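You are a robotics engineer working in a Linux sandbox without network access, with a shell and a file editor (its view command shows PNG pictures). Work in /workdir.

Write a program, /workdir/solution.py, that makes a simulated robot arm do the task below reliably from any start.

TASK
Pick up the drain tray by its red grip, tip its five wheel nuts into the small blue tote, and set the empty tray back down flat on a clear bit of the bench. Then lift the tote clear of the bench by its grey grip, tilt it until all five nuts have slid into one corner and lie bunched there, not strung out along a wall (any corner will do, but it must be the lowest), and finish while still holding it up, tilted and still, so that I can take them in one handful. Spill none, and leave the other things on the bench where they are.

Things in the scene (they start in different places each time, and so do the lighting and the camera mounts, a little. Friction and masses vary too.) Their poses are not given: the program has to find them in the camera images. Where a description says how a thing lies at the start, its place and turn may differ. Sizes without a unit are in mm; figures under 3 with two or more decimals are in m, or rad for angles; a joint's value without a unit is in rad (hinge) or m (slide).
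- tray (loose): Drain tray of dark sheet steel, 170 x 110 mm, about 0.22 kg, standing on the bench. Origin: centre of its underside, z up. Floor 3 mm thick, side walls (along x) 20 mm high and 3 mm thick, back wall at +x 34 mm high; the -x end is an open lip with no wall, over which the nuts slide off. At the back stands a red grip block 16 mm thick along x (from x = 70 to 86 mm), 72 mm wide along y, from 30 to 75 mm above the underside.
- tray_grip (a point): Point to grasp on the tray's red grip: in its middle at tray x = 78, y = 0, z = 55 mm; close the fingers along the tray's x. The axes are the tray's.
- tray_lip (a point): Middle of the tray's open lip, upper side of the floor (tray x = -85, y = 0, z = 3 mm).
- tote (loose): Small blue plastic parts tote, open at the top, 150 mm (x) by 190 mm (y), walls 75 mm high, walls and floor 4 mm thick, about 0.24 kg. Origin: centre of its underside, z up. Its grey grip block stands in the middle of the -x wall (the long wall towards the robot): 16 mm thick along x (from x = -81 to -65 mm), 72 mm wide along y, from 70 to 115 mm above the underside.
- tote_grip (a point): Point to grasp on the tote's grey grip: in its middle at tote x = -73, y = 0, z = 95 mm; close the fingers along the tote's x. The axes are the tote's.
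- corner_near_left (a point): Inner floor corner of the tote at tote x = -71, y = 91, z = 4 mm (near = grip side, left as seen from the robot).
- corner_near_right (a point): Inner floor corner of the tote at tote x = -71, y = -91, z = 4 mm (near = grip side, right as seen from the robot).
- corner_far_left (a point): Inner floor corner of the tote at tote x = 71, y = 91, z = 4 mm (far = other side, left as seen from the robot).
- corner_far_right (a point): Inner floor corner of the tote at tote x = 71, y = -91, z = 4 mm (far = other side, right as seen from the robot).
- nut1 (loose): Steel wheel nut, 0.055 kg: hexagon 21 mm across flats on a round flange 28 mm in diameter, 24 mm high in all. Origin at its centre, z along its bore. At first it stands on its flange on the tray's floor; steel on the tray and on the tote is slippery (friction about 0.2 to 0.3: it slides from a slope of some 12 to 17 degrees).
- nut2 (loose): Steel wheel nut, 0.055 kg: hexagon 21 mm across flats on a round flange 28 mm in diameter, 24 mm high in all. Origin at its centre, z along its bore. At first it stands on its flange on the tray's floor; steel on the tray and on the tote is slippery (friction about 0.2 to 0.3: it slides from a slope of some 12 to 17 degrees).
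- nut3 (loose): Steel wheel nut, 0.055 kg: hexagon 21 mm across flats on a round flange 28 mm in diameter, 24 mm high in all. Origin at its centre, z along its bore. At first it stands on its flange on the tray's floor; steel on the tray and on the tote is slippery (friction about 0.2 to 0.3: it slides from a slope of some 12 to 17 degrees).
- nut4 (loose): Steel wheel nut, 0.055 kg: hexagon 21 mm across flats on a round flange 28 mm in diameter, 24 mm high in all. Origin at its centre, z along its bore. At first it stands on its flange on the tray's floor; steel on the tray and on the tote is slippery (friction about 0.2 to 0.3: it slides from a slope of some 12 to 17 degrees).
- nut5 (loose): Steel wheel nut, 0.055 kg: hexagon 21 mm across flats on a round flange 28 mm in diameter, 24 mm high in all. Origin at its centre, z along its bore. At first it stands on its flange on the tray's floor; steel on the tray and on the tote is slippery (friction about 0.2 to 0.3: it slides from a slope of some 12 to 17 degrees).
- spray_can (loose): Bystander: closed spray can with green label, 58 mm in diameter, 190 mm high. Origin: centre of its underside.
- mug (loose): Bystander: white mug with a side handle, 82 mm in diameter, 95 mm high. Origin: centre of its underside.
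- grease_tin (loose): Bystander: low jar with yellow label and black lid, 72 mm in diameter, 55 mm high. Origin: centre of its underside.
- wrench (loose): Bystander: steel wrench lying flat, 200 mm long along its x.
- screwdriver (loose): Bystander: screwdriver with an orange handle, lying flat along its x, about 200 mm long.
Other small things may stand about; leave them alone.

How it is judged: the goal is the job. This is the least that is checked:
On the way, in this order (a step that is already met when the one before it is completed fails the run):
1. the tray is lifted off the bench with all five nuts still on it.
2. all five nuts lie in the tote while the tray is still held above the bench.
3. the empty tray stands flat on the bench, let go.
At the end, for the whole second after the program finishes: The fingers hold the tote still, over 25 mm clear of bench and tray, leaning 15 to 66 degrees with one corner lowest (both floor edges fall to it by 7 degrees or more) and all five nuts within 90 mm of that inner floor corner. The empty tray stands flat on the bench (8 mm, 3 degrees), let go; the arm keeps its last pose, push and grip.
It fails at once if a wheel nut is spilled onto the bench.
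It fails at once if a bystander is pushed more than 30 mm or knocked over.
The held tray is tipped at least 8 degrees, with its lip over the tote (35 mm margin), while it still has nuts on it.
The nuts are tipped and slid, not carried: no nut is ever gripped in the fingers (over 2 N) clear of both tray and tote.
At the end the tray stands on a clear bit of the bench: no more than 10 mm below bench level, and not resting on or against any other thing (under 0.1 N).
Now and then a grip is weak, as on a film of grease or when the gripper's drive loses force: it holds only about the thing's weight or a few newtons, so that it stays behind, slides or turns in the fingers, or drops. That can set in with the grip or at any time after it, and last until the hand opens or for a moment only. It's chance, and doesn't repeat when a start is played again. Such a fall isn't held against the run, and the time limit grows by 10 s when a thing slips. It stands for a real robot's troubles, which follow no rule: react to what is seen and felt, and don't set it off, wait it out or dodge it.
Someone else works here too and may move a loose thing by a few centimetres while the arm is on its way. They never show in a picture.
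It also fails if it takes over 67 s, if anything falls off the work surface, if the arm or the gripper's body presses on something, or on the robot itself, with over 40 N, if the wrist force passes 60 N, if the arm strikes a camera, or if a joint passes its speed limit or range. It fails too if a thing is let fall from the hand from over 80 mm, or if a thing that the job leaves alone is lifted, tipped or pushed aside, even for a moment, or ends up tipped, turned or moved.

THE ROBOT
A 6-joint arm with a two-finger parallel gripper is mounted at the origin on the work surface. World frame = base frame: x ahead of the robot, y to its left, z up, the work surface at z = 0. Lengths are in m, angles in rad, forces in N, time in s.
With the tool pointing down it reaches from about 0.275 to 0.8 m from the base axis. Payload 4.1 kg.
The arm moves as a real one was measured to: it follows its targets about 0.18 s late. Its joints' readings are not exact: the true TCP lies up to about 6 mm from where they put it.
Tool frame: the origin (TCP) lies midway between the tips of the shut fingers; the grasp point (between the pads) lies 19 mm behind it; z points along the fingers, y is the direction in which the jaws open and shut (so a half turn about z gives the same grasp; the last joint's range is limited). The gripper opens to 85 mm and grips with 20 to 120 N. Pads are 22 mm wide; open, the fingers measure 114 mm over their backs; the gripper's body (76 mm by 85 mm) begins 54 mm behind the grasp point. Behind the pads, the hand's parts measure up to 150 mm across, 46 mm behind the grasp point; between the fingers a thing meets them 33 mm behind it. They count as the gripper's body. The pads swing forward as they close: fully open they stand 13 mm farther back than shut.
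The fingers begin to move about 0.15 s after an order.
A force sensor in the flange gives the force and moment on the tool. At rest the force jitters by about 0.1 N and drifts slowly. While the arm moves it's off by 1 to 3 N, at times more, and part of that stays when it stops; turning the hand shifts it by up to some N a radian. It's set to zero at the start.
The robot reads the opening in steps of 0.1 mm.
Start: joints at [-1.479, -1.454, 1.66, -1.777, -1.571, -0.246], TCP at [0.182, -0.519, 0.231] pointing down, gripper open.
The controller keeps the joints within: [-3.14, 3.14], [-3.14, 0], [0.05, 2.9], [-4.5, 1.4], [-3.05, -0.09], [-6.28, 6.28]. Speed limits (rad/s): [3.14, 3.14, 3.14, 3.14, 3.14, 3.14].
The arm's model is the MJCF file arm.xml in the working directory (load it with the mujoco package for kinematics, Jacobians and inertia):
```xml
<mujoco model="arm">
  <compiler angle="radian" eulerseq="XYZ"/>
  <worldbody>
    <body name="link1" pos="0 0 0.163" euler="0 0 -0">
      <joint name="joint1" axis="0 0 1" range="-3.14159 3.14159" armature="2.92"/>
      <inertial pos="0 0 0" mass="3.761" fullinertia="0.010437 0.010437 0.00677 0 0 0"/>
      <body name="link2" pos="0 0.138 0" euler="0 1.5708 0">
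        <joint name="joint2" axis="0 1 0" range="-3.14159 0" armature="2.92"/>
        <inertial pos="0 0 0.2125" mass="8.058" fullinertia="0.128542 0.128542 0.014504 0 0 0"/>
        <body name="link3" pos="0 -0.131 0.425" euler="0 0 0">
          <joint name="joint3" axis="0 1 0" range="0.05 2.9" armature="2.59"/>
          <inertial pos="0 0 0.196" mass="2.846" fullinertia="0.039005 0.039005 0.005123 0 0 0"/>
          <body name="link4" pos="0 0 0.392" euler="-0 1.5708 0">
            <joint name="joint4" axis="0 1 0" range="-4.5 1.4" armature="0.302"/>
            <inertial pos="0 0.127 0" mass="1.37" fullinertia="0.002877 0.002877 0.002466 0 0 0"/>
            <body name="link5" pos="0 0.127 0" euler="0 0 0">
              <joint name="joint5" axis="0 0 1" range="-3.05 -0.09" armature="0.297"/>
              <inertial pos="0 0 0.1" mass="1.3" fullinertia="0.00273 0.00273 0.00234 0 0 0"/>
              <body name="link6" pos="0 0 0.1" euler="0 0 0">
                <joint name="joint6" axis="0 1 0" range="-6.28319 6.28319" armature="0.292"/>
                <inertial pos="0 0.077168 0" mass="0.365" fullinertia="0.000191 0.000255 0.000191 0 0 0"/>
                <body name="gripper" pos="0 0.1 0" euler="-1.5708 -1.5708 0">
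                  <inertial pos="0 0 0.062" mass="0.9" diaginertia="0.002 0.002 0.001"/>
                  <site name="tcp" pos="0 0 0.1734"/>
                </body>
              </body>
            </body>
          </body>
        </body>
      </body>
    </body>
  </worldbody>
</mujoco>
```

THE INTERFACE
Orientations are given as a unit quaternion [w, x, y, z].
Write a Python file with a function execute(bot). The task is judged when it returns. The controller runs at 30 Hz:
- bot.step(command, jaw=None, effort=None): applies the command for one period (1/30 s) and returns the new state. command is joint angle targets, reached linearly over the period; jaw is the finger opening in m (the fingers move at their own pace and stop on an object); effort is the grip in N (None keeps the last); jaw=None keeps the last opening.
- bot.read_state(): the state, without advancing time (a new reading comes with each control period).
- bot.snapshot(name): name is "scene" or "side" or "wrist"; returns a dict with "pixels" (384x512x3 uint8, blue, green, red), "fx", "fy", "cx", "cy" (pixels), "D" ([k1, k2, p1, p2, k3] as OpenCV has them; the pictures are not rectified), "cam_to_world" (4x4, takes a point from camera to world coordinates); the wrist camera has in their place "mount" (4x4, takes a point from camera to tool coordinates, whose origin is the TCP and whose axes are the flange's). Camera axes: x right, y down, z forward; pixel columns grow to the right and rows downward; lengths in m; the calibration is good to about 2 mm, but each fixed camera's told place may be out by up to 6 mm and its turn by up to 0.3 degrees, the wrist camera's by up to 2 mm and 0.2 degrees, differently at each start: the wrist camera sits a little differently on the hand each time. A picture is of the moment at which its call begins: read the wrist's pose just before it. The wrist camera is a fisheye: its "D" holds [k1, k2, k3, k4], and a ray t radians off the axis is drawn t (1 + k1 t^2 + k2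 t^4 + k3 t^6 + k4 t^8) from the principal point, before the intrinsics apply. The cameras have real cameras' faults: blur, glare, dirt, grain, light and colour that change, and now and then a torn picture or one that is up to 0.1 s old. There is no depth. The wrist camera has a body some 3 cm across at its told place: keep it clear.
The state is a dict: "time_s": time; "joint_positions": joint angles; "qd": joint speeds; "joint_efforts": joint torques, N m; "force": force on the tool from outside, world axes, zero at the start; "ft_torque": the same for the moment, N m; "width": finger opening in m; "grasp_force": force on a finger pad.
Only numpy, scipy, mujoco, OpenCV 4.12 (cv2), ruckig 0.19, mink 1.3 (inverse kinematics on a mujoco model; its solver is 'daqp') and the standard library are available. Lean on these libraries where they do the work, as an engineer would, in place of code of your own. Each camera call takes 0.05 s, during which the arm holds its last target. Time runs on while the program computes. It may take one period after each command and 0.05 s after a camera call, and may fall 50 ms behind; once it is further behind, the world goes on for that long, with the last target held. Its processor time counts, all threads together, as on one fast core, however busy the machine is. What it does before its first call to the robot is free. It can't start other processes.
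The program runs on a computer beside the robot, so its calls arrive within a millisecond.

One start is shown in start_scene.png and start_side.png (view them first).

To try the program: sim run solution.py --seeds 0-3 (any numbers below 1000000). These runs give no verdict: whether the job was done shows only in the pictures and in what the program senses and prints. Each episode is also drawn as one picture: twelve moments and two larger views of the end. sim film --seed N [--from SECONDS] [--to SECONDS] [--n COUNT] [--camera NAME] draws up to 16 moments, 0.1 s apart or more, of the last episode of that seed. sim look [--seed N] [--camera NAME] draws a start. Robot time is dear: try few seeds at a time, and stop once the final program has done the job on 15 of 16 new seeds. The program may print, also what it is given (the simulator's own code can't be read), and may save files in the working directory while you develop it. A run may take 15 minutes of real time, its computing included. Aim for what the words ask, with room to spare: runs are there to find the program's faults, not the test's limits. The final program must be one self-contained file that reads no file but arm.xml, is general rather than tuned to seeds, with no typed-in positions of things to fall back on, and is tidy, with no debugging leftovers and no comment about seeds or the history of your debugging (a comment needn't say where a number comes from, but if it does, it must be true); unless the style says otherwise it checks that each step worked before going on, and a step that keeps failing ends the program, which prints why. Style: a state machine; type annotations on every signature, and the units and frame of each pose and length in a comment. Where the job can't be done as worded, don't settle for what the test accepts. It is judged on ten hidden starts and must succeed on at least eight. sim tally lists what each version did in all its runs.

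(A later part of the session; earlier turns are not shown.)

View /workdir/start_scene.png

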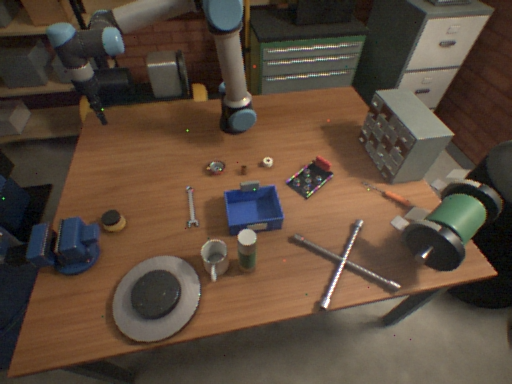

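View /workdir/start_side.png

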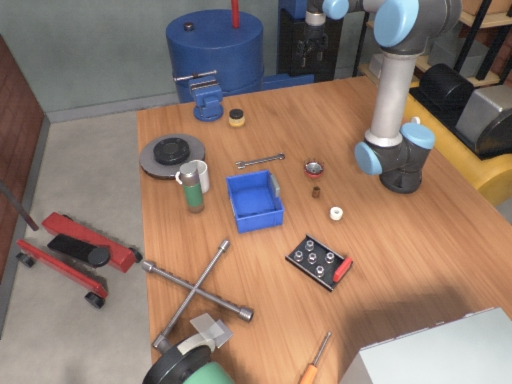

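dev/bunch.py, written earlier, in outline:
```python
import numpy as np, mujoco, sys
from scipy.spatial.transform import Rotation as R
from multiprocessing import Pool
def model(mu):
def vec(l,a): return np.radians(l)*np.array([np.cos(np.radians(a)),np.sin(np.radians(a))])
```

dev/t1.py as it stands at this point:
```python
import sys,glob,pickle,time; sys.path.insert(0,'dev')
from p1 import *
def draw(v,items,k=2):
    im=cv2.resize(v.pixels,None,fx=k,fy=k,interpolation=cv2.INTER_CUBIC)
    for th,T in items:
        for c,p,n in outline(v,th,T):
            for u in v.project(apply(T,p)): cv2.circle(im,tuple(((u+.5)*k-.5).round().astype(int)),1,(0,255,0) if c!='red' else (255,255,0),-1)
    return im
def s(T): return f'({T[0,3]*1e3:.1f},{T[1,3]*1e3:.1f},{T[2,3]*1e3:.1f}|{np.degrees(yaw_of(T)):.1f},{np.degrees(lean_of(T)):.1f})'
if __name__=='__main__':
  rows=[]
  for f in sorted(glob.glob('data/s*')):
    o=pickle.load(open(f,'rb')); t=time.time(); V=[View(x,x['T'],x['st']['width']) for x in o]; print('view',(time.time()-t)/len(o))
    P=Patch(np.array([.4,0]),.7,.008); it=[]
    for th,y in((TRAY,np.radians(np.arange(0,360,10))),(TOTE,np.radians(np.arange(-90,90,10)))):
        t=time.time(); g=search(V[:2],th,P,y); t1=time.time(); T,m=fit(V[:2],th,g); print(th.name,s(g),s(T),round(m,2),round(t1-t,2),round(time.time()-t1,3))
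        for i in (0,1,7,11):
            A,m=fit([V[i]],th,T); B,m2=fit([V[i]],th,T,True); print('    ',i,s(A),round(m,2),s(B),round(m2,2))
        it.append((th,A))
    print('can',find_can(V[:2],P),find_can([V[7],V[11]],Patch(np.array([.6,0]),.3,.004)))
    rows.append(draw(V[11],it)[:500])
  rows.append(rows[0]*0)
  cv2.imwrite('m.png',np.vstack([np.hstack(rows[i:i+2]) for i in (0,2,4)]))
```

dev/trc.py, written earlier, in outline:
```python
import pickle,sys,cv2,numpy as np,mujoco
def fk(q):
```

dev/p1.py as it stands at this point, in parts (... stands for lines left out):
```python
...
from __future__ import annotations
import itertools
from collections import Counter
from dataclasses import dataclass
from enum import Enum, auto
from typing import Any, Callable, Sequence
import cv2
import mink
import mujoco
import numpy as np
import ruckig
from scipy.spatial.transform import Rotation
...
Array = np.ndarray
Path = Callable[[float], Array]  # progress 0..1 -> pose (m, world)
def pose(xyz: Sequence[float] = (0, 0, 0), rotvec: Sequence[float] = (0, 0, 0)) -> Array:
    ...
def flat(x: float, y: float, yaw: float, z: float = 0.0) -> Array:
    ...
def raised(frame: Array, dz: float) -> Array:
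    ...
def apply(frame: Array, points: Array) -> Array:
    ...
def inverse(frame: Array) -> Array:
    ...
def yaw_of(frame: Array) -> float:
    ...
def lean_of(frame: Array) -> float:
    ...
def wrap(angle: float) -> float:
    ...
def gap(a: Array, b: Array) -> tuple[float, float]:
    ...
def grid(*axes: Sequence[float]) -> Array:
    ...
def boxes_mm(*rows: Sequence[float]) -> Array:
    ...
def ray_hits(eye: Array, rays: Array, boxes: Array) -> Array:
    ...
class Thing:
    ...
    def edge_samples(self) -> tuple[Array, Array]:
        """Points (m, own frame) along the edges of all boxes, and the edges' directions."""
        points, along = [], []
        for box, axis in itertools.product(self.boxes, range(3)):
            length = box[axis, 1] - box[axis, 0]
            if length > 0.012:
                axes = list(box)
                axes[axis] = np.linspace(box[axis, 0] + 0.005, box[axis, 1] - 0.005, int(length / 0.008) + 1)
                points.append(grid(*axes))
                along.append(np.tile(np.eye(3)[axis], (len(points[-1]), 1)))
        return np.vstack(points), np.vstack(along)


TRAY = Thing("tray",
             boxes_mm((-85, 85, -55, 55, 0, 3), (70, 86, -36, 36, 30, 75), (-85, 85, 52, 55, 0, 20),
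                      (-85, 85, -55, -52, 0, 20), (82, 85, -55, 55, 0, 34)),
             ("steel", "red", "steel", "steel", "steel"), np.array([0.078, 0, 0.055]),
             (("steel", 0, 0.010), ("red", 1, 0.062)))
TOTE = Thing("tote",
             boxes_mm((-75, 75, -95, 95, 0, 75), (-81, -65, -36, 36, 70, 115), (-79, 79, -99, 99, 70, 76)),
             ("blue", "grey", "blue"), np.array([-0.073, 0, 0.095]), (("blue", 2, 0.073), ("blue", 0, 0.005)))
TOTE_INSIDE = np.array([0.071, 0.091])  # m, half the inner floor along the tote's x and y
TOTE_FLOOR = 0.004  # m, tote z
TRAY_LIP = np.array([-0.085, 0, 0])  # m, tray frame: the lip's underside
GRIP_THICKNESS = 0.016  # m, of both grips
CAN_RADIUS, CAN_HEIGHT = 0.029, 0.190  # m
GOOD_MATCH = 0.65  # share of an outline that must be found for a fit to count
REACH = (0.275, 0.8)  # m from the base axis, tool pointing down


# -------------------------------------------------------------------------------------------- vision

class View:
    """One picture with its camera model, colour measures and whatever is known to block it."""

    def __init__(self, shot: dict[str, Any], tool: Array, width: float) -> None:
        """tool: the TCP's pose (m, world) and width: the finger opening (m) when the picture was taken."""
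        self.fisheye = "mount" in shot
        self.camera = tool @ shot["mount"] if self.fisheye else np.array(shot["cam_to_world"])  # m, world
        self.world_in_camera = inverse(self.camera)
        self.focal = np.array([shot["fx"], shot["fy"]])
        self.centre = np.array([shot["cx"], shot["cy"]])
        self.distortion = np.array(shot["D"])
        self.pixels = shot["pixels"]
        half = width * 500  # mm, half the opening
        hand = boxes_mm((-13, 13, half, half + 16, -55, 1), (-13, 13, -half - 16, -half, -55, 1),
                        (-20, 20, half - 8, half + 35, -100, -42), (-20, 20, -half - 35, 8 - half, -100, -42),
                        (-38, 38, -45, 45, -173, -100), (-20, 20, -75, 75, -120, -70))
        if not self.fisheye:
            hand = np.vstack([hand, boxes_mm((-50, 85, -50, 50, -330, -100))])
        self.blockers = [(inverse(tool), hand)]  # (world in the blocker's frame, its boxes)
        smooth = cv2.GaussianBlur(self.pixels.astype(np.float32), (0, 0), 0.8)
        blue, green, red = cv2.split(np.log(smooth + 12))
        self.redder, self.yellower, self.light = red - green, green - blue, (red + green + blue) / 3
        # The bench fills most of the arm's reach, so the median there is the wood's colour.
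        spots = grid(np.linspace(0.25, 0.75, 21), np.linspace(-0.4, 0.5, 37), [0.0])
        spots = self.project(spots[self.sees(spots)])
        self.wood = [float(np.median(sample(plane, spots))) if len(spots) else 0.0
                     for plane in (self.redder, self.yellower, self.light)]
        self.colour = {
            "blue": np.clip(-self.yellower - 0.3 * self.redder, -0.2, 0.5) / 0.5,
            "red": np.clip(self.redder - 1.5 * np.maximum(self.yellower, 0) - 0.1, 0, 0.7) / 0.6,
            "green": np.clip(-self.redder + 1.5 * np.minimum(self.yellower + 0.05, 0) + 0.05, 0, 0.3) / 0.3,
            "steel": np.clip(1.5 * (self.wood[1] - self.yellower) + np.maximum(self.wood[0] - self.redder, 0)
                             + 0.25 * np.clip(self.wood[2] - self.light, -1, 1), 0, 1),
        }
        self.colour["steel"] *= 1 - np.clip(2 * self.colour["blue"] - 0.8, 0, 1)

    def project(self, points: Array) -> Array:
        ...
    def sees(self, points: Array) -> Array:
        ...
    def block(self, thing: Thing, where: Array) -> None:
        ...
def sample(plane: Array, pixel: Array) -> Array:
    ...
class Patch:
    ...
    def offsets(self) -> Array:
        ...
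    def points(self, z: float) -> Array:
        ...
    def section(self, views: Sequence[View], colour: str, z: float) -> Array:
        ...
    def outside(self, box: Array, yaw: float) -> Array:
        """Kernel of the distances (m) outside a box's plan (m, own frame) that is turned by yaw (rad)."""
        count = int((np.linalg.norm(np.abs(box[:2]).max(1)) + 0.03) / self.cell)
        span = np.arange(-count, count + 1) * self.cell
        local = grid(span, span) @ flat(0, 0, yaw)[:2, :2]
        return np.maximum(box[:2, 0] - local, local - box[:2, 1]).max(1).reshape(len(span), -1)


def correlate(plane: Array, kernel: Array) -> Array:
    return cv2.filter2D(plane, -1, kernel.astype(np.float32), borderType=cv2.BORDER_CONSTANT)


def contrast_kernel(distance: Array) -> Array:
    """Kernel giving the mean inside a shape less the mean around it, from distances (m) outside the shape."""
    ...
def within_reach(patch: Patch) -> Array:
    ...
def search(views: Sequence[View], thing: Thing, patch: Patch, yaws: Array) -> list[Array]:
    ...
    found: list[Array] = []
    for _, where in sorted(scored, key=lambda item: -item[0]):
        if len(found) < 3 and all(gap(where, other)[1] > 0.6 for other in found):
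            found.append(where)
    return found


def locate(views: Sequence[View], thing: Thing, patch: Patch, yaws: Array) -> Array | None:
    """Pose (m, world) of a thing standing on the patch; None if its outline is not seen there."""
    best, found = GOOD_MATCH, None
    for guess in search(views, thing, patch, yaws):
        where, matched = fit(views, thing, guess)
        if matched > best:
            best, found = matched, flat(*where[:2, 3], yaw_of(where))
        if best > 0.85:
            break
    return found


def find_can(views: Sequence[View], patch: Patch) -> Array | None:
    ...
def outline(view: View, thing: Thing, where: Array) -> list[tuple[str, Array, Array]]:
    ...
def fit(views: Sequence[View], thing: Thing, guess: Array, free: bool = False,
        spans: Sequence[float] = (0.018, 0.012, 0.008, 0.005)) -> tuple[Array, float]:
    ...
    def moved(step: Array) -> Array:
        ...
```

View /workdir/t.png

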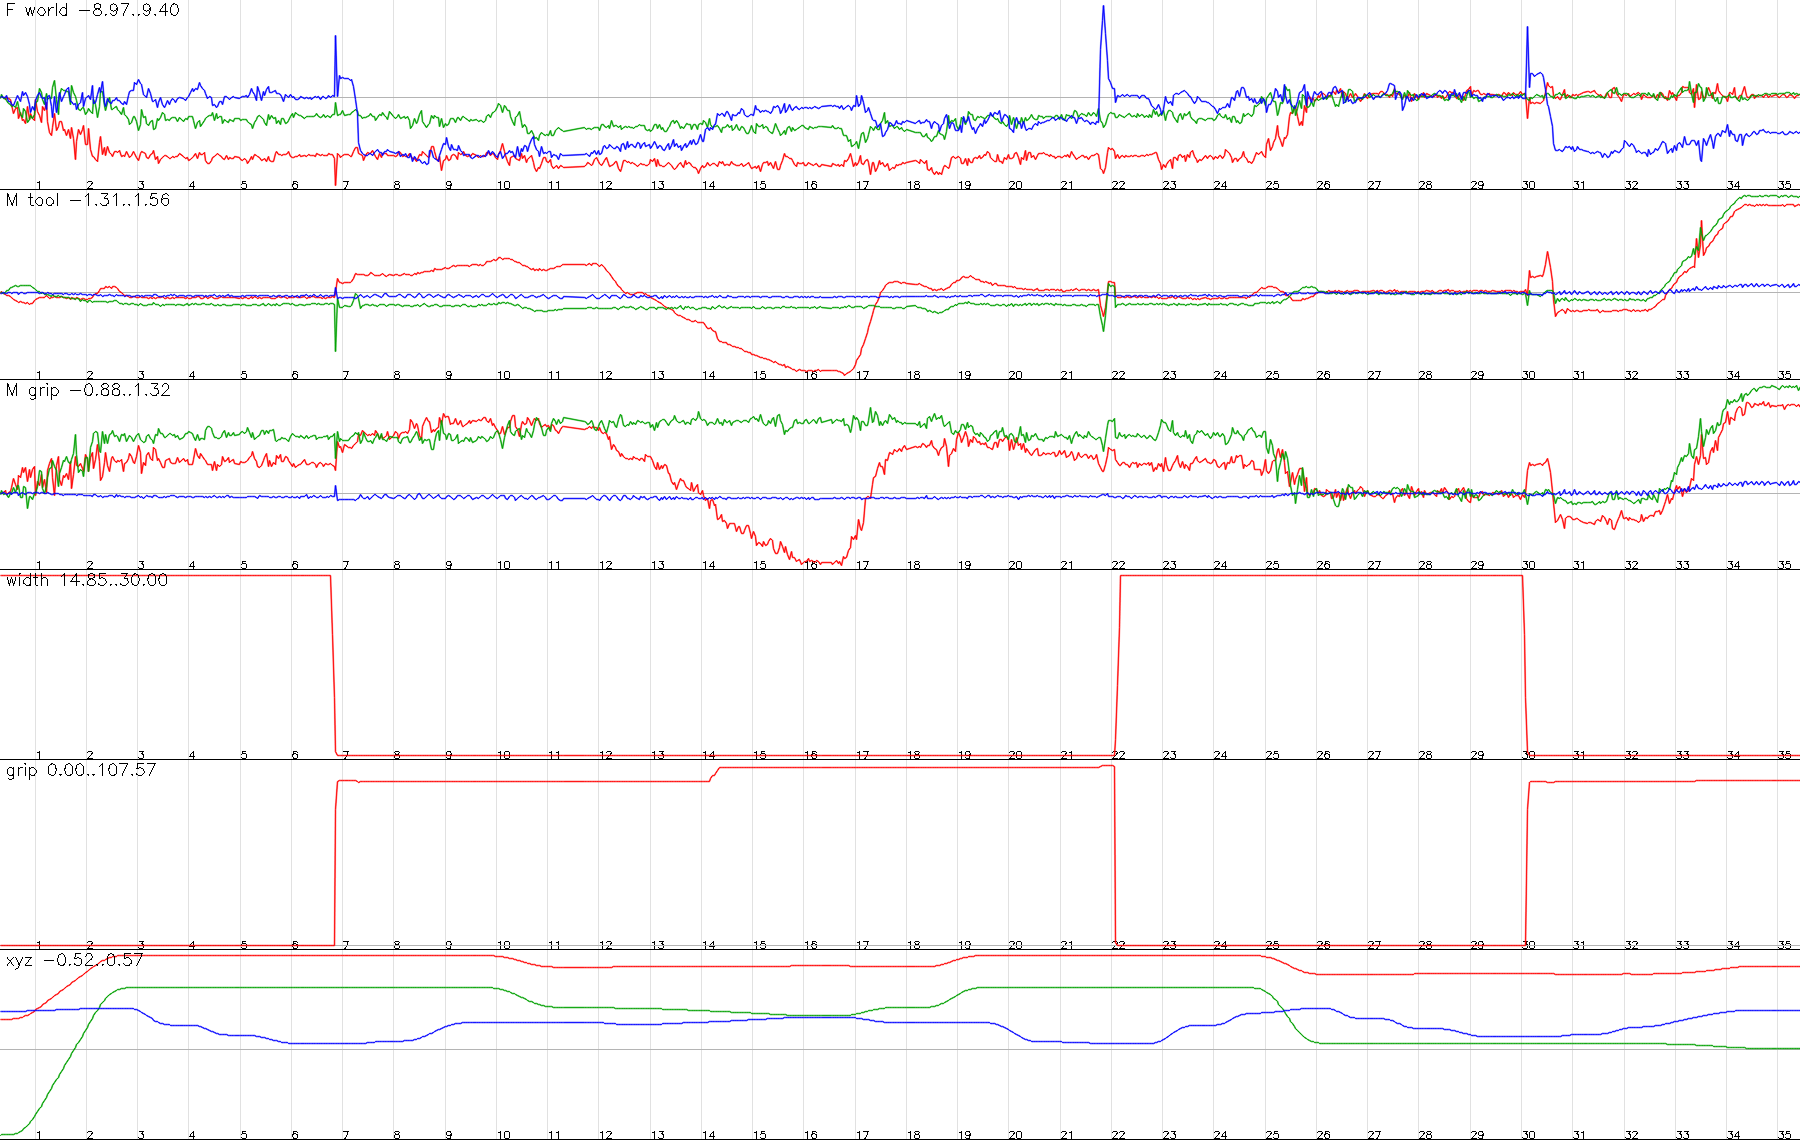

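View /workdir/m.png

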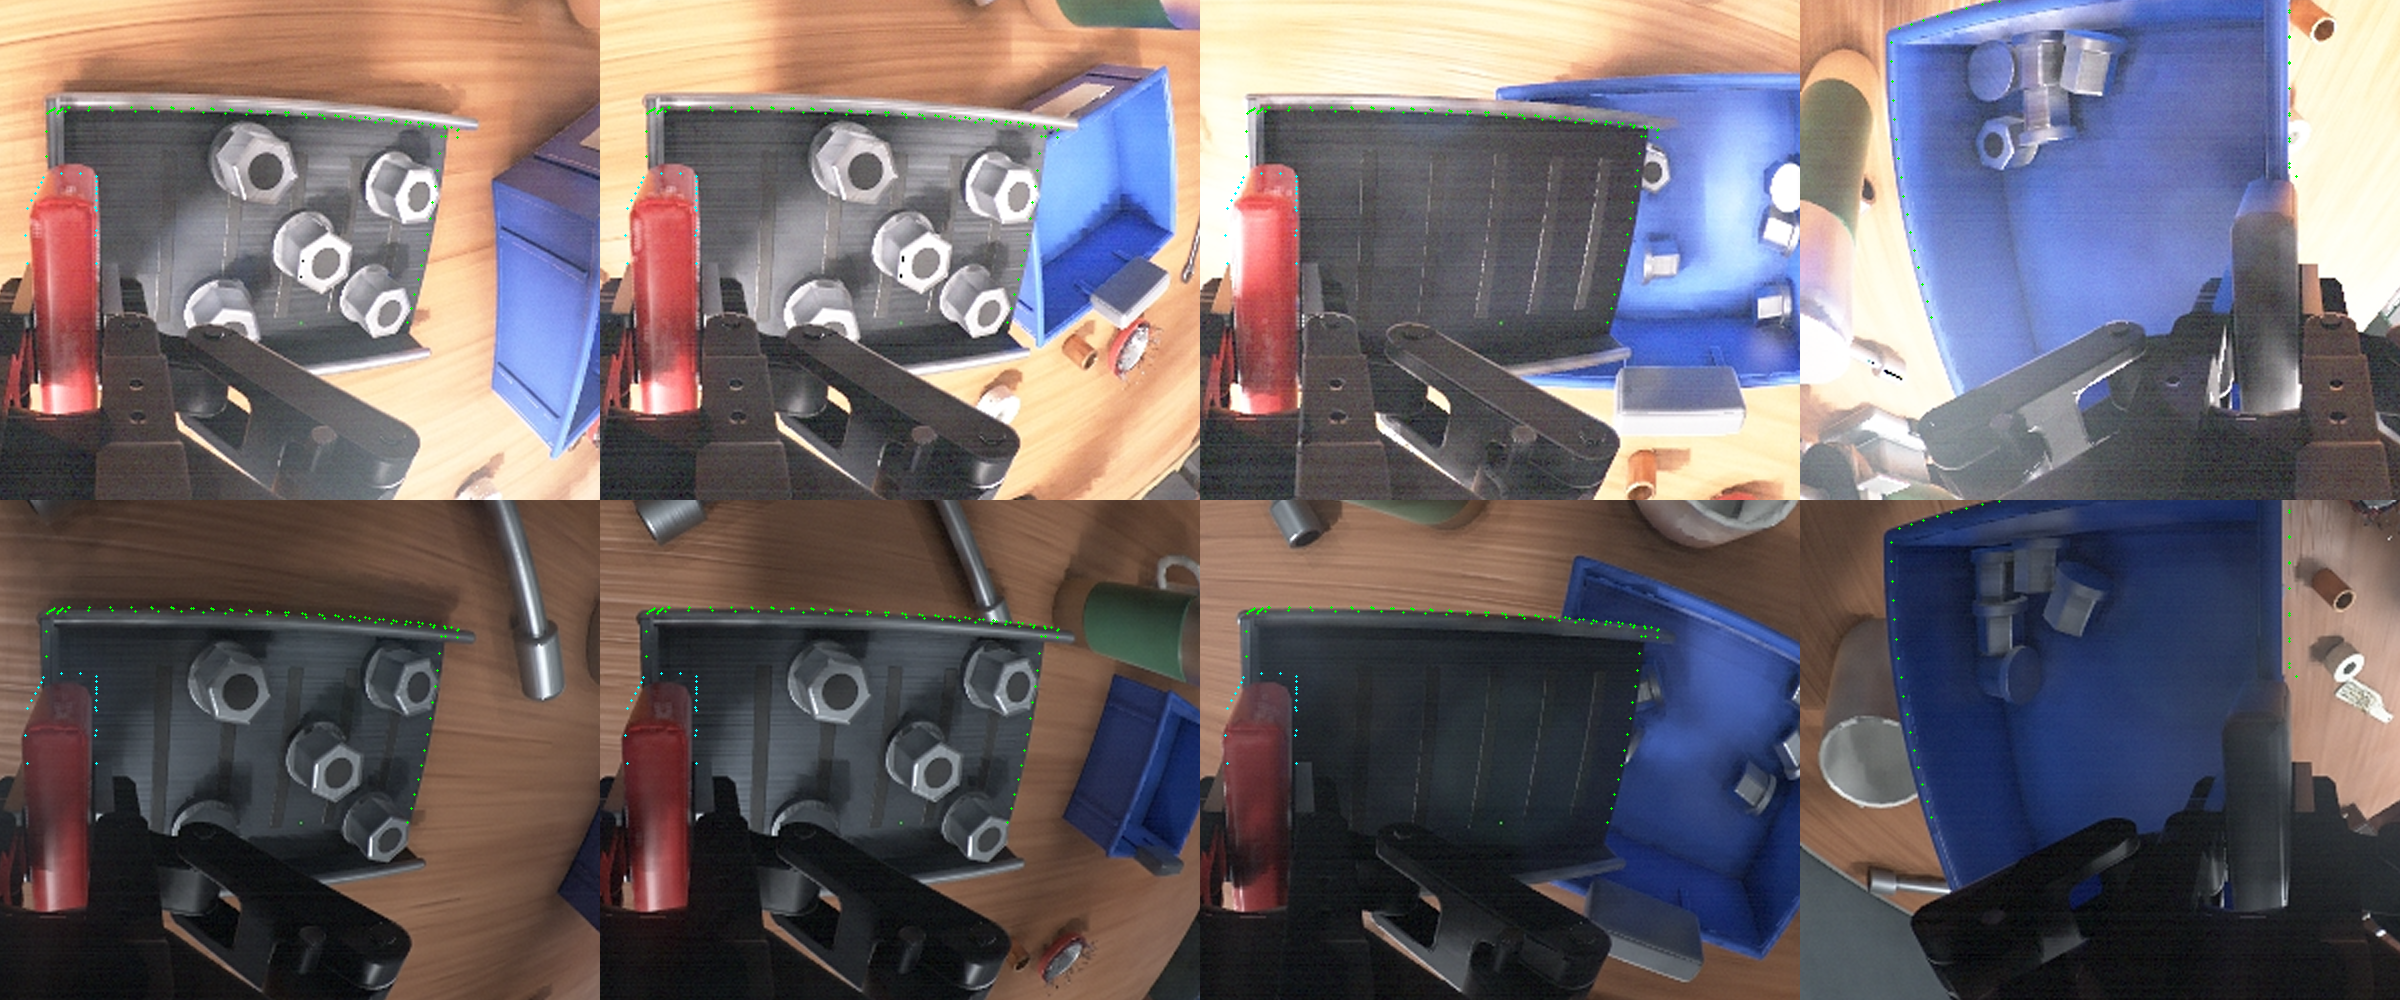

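```bash
cd /workdir; cat > dev/bunch2.py <<'E'
from bunch import *
import copy
def play(m,d,cur,plan):
    for l,a,T in plan:
        v=vec(l,a); n=int(T/.02)
        for k in range(n):
            u=(k+1)/n; w=cur+(v-cur)*(3*u*u-2*u**3); t=np.linalg.norm(w)+1e-9
            m.opt.gravity[:]=9.81*np.r_[np.sin(t)*w/t,-np.cos(t)]; mujoco.mj_step(m,d,10)
        cur=v
    mujoco.mj_step(m,d,200); P=d.qpos.reshape(5,7)[:,:3]-[.071,.091,.004]
    return cur,P
fix={'b75':[(50,75,.8)],'b88':[(50,88,1)],'b105':[(50,105,1.2)],'b125':[(45,125,1.4)],'b75l60':[(60,75,.8)],'b105,20':[(50,105,1.2),(50,25,1.4)],'b10':[(55,10,1)],'b-20':[(50,-20,1.3)],'wig':[(55,80,.7),(55,25,.8),(55,80,.8)]}
def run(seed):
    r=np.random.default_rng(seed); m=model(r.uniform(.18,.32)); d=mujoco.MjData(m)
    for i in range(5): d.qpos[7*i:7*i+3]=[1+i,0,0]
    for i in r.permutation(5):
        d.qpos[7*i:7*i+3]=[[-.03,.03,0,-.03,.03][i]+r.normal()*.005,-.035,.08]
        d.qpos[7*i+3:7*i+7]=R.from_euler('x',-r.uniform(.3,.7)).as_quat(scalar_first=True)
        d.qvel[6*i:6*i+6]=[0,r.uniform(.1,.45),-.1,-r.uniform(1,8),0,0]
        mujoco.mj_step(m,d,100)
    mujoco.mj_step(m,d,300)
    cur,P=play(m,d,np.zeros(2),[(48,45,2.2)]); D=np.linalg.norm(P,axis=1); res={'0':D.max()}
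    if D.max()>.078:
        p=P[D.argmax()]; ywall=abs(p[1])>abs(p[0])
        for k,pl in fix.items():
            e=copy.copy(d); pl=[(l,a if ywall else 90-a,T) for l,a,T in pl]+[(48,45,1)]
            res[k]=np.linalg.norm(play(m,e,cur,pl)[1],axis=1).max()
    return res
if __name__=='__main__':
    with Pool(3) as p: o=p.map(run,range(240),4)
    x=np.array([r['0'] for r in o])*1e3; print(np.percentile(x,[10,50,90,100]),(x>78).mean(),(x>90).mean())
    for k in ['0',*fix]:
        x=np.array([r[k] for r in o if len(r)>1])*1e3; print(k,len(x),np.percentile(x,[10,50,90,100]).round(),(x>78).mean().round(2),(x>88).mean().round(2))
E
(cd dev; nohup python bunch2.py > bunch2.txt 2>&1 &) 
cat > dev/t4.py <<'E'
import sys; sys.path.insert(0,'dev')
from t1 import *
from trc import fk
exec(open('dev/p2.py').read())
rows=[]
for f in sorted(glob.glob('data/a_*')):
    st,sh=pickle.load(open(f,'rb')); r=[]; r2=[]
    for i in (19,22,24):
        x=sh[i]; T=fk(x['st']['joint_positions']); v=View(x,T,x['st']['width'])
        W,m=fit([v],TOTE,raised(T@inverse(grasp_in(TOTE,-1)),-.11*(i==19)),True)
        pts=apply(W,grid(np.arange(-.08,.08,.001),np.arange(-.1,.1,.001),[.016])); px=v.project(pts)
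        im=np.stack([sample(v.pixels[...,c].astype('f4'),px).reshape(160,-1) for c in range(3)],-1)
        b=sample(-v.yellower-v.redder*.5,px).reshape(160,-1); L=sample(v.light,px).reshape(160,-1)
        g=np.hypot(cv2.Sobel(L,-1,1,0),cv2.Sobel(L,-1,0,1))/8
        r.append(im.astype('u1')); r.append(cv2.applyColorMap(np.clip(b/np.median(b)*170,0,255).astype('u1'),cv2.COLORMAP_TURBO)); r.append(cv2.applyColorMap(np.clip(g*2000,0,255).astype('u1'),cv2.COLORMAP_TURBO))
    rows.append(np.hstack(r))
a=np.vstack(rows); 
r=[]
for i in (3,5):
    x=sh[i]; T=fk(x['st']['joint_positions']); v=View(x,T,x['st']['width']); p=apply(T,grid(np.arange(-.25,.1,.003),np.arange(-.4,.4,.003),[.04])); im=cv2.convertScaleAbs(v.pixels,alpha=2.5)
    for u in v.project(p[~v.sees(p)]): cv2.circle(im,tuple(u.round().astype(int)),0,(0,255,0))
    r.append(cv2.resize(im,(900,675)))
cv2.imwrite('m.png',np.vstack([a,np.hstack(r)]))
E
python dev/t4.py
```

View /workdir/m.png

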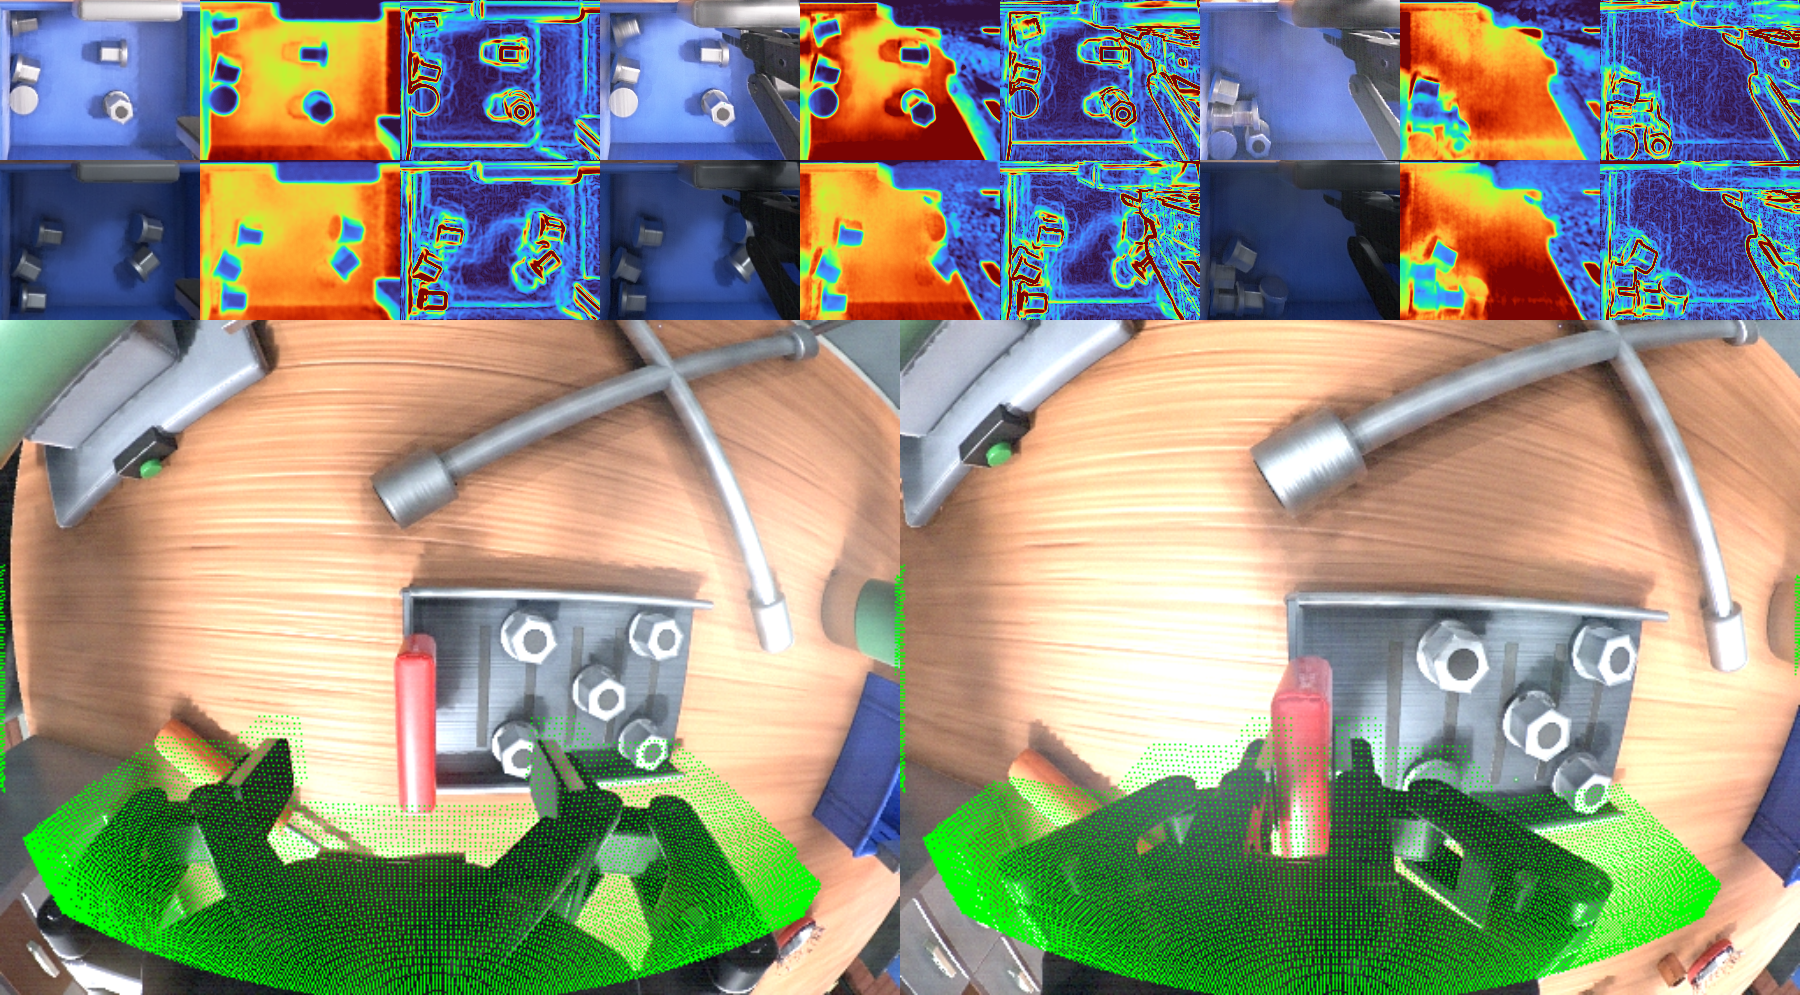

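```bash
cd /workdir; python - <<'E'
s=open('dev/p1.py').read()
a=s.index('        half = width * 500'); b=s.index('        smooth = cv2')
s=s[:a]+'''        self.blockers = [(inverse(tool), hand_boxes(width))]  # (world in the blocker's frame, its boxes)
'''+s[b:]
s=s.replace('''class View:
''','''def hand_boxes(width: float) -> Array:
    """The gripper and wrist as boxes (m, tool frame) at a finger opening (m)."""
    half, share = width * 500, width / 0.085  # mm; share of the full opening
    rows = [(-38, 38, -45, 45, -130, -105), (-45, 45, -45, 45, -330, -130)]
    links = [(half + 10, 2 - 13 * share)]  # mm: outer y and foremost z of each step of a finger's outline
    links += zip(np.linspace(34 + 36 * share, 68 + 6 * share, 4), np.linspace(-42 - 17 * share, -78 - 21 * share, 4))
    for outer, front in links:
        rows += [(-14, 14, half - 2, outer, -130, front), (-14, 14, -outer, 2 - half, -130, front)]
    return boxes_mm(*rows)


class View:
''')
s=s.replace("0.25 * np.clip(self.wood[2] - self.light, -1, 1), 0, 1)","0.2 * np.clip(self.wood[2] - self.light, 0, 1), 0, 1)")
s=s.replace('''(-85, 85, 52, 55, 0, 20),
                      (-85, 85, -55, -52, 0, 20), (82, 85, -55, 55, 0, 34)),''','''(-86, 86, 52, 56, 0, 22),
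                      (-86, 86, -56, -52, 0, 22), (82, 86, -56, 56, 0, 35)),''')
s=s.replace('''def locate(views: Sequence[View], thing: Thing, patch: Patch, yaws: Array) -> Array | None:
    """Pose (m, world) of a thing standing on the patch; None if its outline is not seen there."""
    best, found = GOOD_MATCH, None
    for guess in search(views, thing, patch, yaws):
''','''def locate(views: Sequence[View], thing: Thing, last: Array | None = None) -> Array | None:
    """Pose (m, world) of a thing standing on the bench, near its last pose (m, world) if there is one."""
    if last is None:
        guesses = search(views, thing, WORKSPACE, np.radians(np.arange(-180, 180, 10)))
    else:
        yaws = yaw_of(last) + np.radians(np.arange(-30, 31, 6))
        guesses = [last, *search(views, thing, Patch(last[:2, 3], 0.2, 0.005), yaws)]
    best, found = GOOD_MATCH, None
    for guess in guesses:
''')
s=s.replace("        if best > 0.85:","        if best > 0.9:")
s=s.replace('''def correlate(''','''WORKSPACE = Patch(np.array([REACH[1] / 2, 0.0]), 0.65, 0.008)


def correlate(''')
open('dev/p1.py','w').write(s)
E
cat > dev/t5.py <<'E'
import sys; sys.path.insert(0,'dev')
from t1 import *
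from trc import fk
exec(open('dev/p2.py').read())
r=[]
for f in sorted(glob.glob('data/a_*')):
    st,sh=pickle.load(open(f,'rb')); V=[View(x,fk(x['st']['joint_positions']),x['st']['width']) for x in sh]; TT=[fk(x['st']['joint_positions']) for x in sh]
    T=locate(V[:2],TRAY); O=locate(V[:2],TOTE); print(s(T),s(O))
    for i in (2,3,4,18): print(i,s(locate([V[i]],TRAY,T)),fit([V[i]],TRAY,T)[1])
    G=grasp_in(TRAY,-1); ref=inverse(G)
    for i in (5,6,7,8,9,12,15):
        A,m=fit([V[i]],TRAY,TT[i]@ref,True); h=inverse(TT[i])@A; print(i,s(G@h),round(m,2), np.round(np.array(gap(ref@pose(TRAY.grip),h@pose(TRAY.grip)))*[1e3,57],1))
        if i==5: ref=h
    for i in (3,7):
        v=V[i];p=apply(TT[i],grid(np.arange(-.25,.1,.003),np.arange(-.4,.4,.003),[.04])); im=draw(v,[(TRAY,fit([v],TRAY,T)[0] if i==3 else fit([v],TRAY,TT[i]@ref,True)[0])],2)
        for u in v.project(p[~v.sees(p)]): cv2.circle(im,tuple((2*u).round().astype(int)),0,(255,0,255))
        r.append(im)
cv2.imwrite('m.png',np.vstack([np.hstack(r[:2]),np.hstack(r[2:])]))
E
python dev/t5.py; cat dev/bunch2.txt
```

View /workdir/m.png

```text
(560.7,297.5,0.0|82.1,0.0) (522.3,56.1,0.0|-164.0,0.0)
2 (561.5,295.2,0.0|81.9,0.0) 0.9398496240601504
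3 (561.0,295.1,0.0|82.0,0.0) 0.8787878787878788
4 (558.3,295.4,0.0|83.7,0.0) 0.7083333333333334
18 (561.6,294.2,0.0|82.2,0.0) 0.9548872180451128
5 (-2.6,-0.7,-1.5|2.3,1.2) 0.74 [4.5 2.6]
6 (-2.9,-0.5,-2.4|2.2,1.3) 0.76 [1.2 0.3]
7 (-2.7,-3.8,-1.0|0.2,2.4) 0.74 [7.9 3. ]
8 (-2.3,-4.6,0.1|0.6,2.0) 0.8 [8.1 2.6]
9 (-2.3,-4.6,0.2|0.6,2.0) 0.81 [8.1 2.6]
12 (-2.3,-1.7,1.1|3.0,2.3) 0.57 [4. 2.]
15 (-3.1,-4.8,1.9|0.7,2.1) 0.7 [7.7 2.2]
(608.2,302.9,0.0|95.6,0.0) (564.4,-109.1,0.0|-7.1,0.0)
2 (610.2,306.8,0.0|95.2,0.0) 0.9333333333333333
3 (609.6,306.5,0.0|95.2,0.0) 0.9307692307692308
4 (609.4,307.3,0.0|95.2,0.0) 0.8130841121495327
18 (610.0,308.1,0.0|95.4,0.0) 0.9391891891891891
5 (0.3,1.7,0.7|-0.1,2.9) 0.84 [2.1 2.9]
6 (-0.2,1.8,-0.8|0.1,3.0) 0.84 [2.1 0.4]
7 (-0.1,2.7,-1.8|0.1,3.4) 0.81 [3.2 0.6]
8 (-0.4,1.7,0.1|0.3,3.3) 0.76 [1.3 0.6]
9 (-0.3,1.7,-0.0|0.3,3.2) 0.76 [1.4 0.5]
12 (0.2,1.9,-0.5|0.1,2.7) 0.81 [1.6 0.4]
15 (-0.2,1.6,-0.0|0.4,3.6) 0.75 [1.2 0.9]
```

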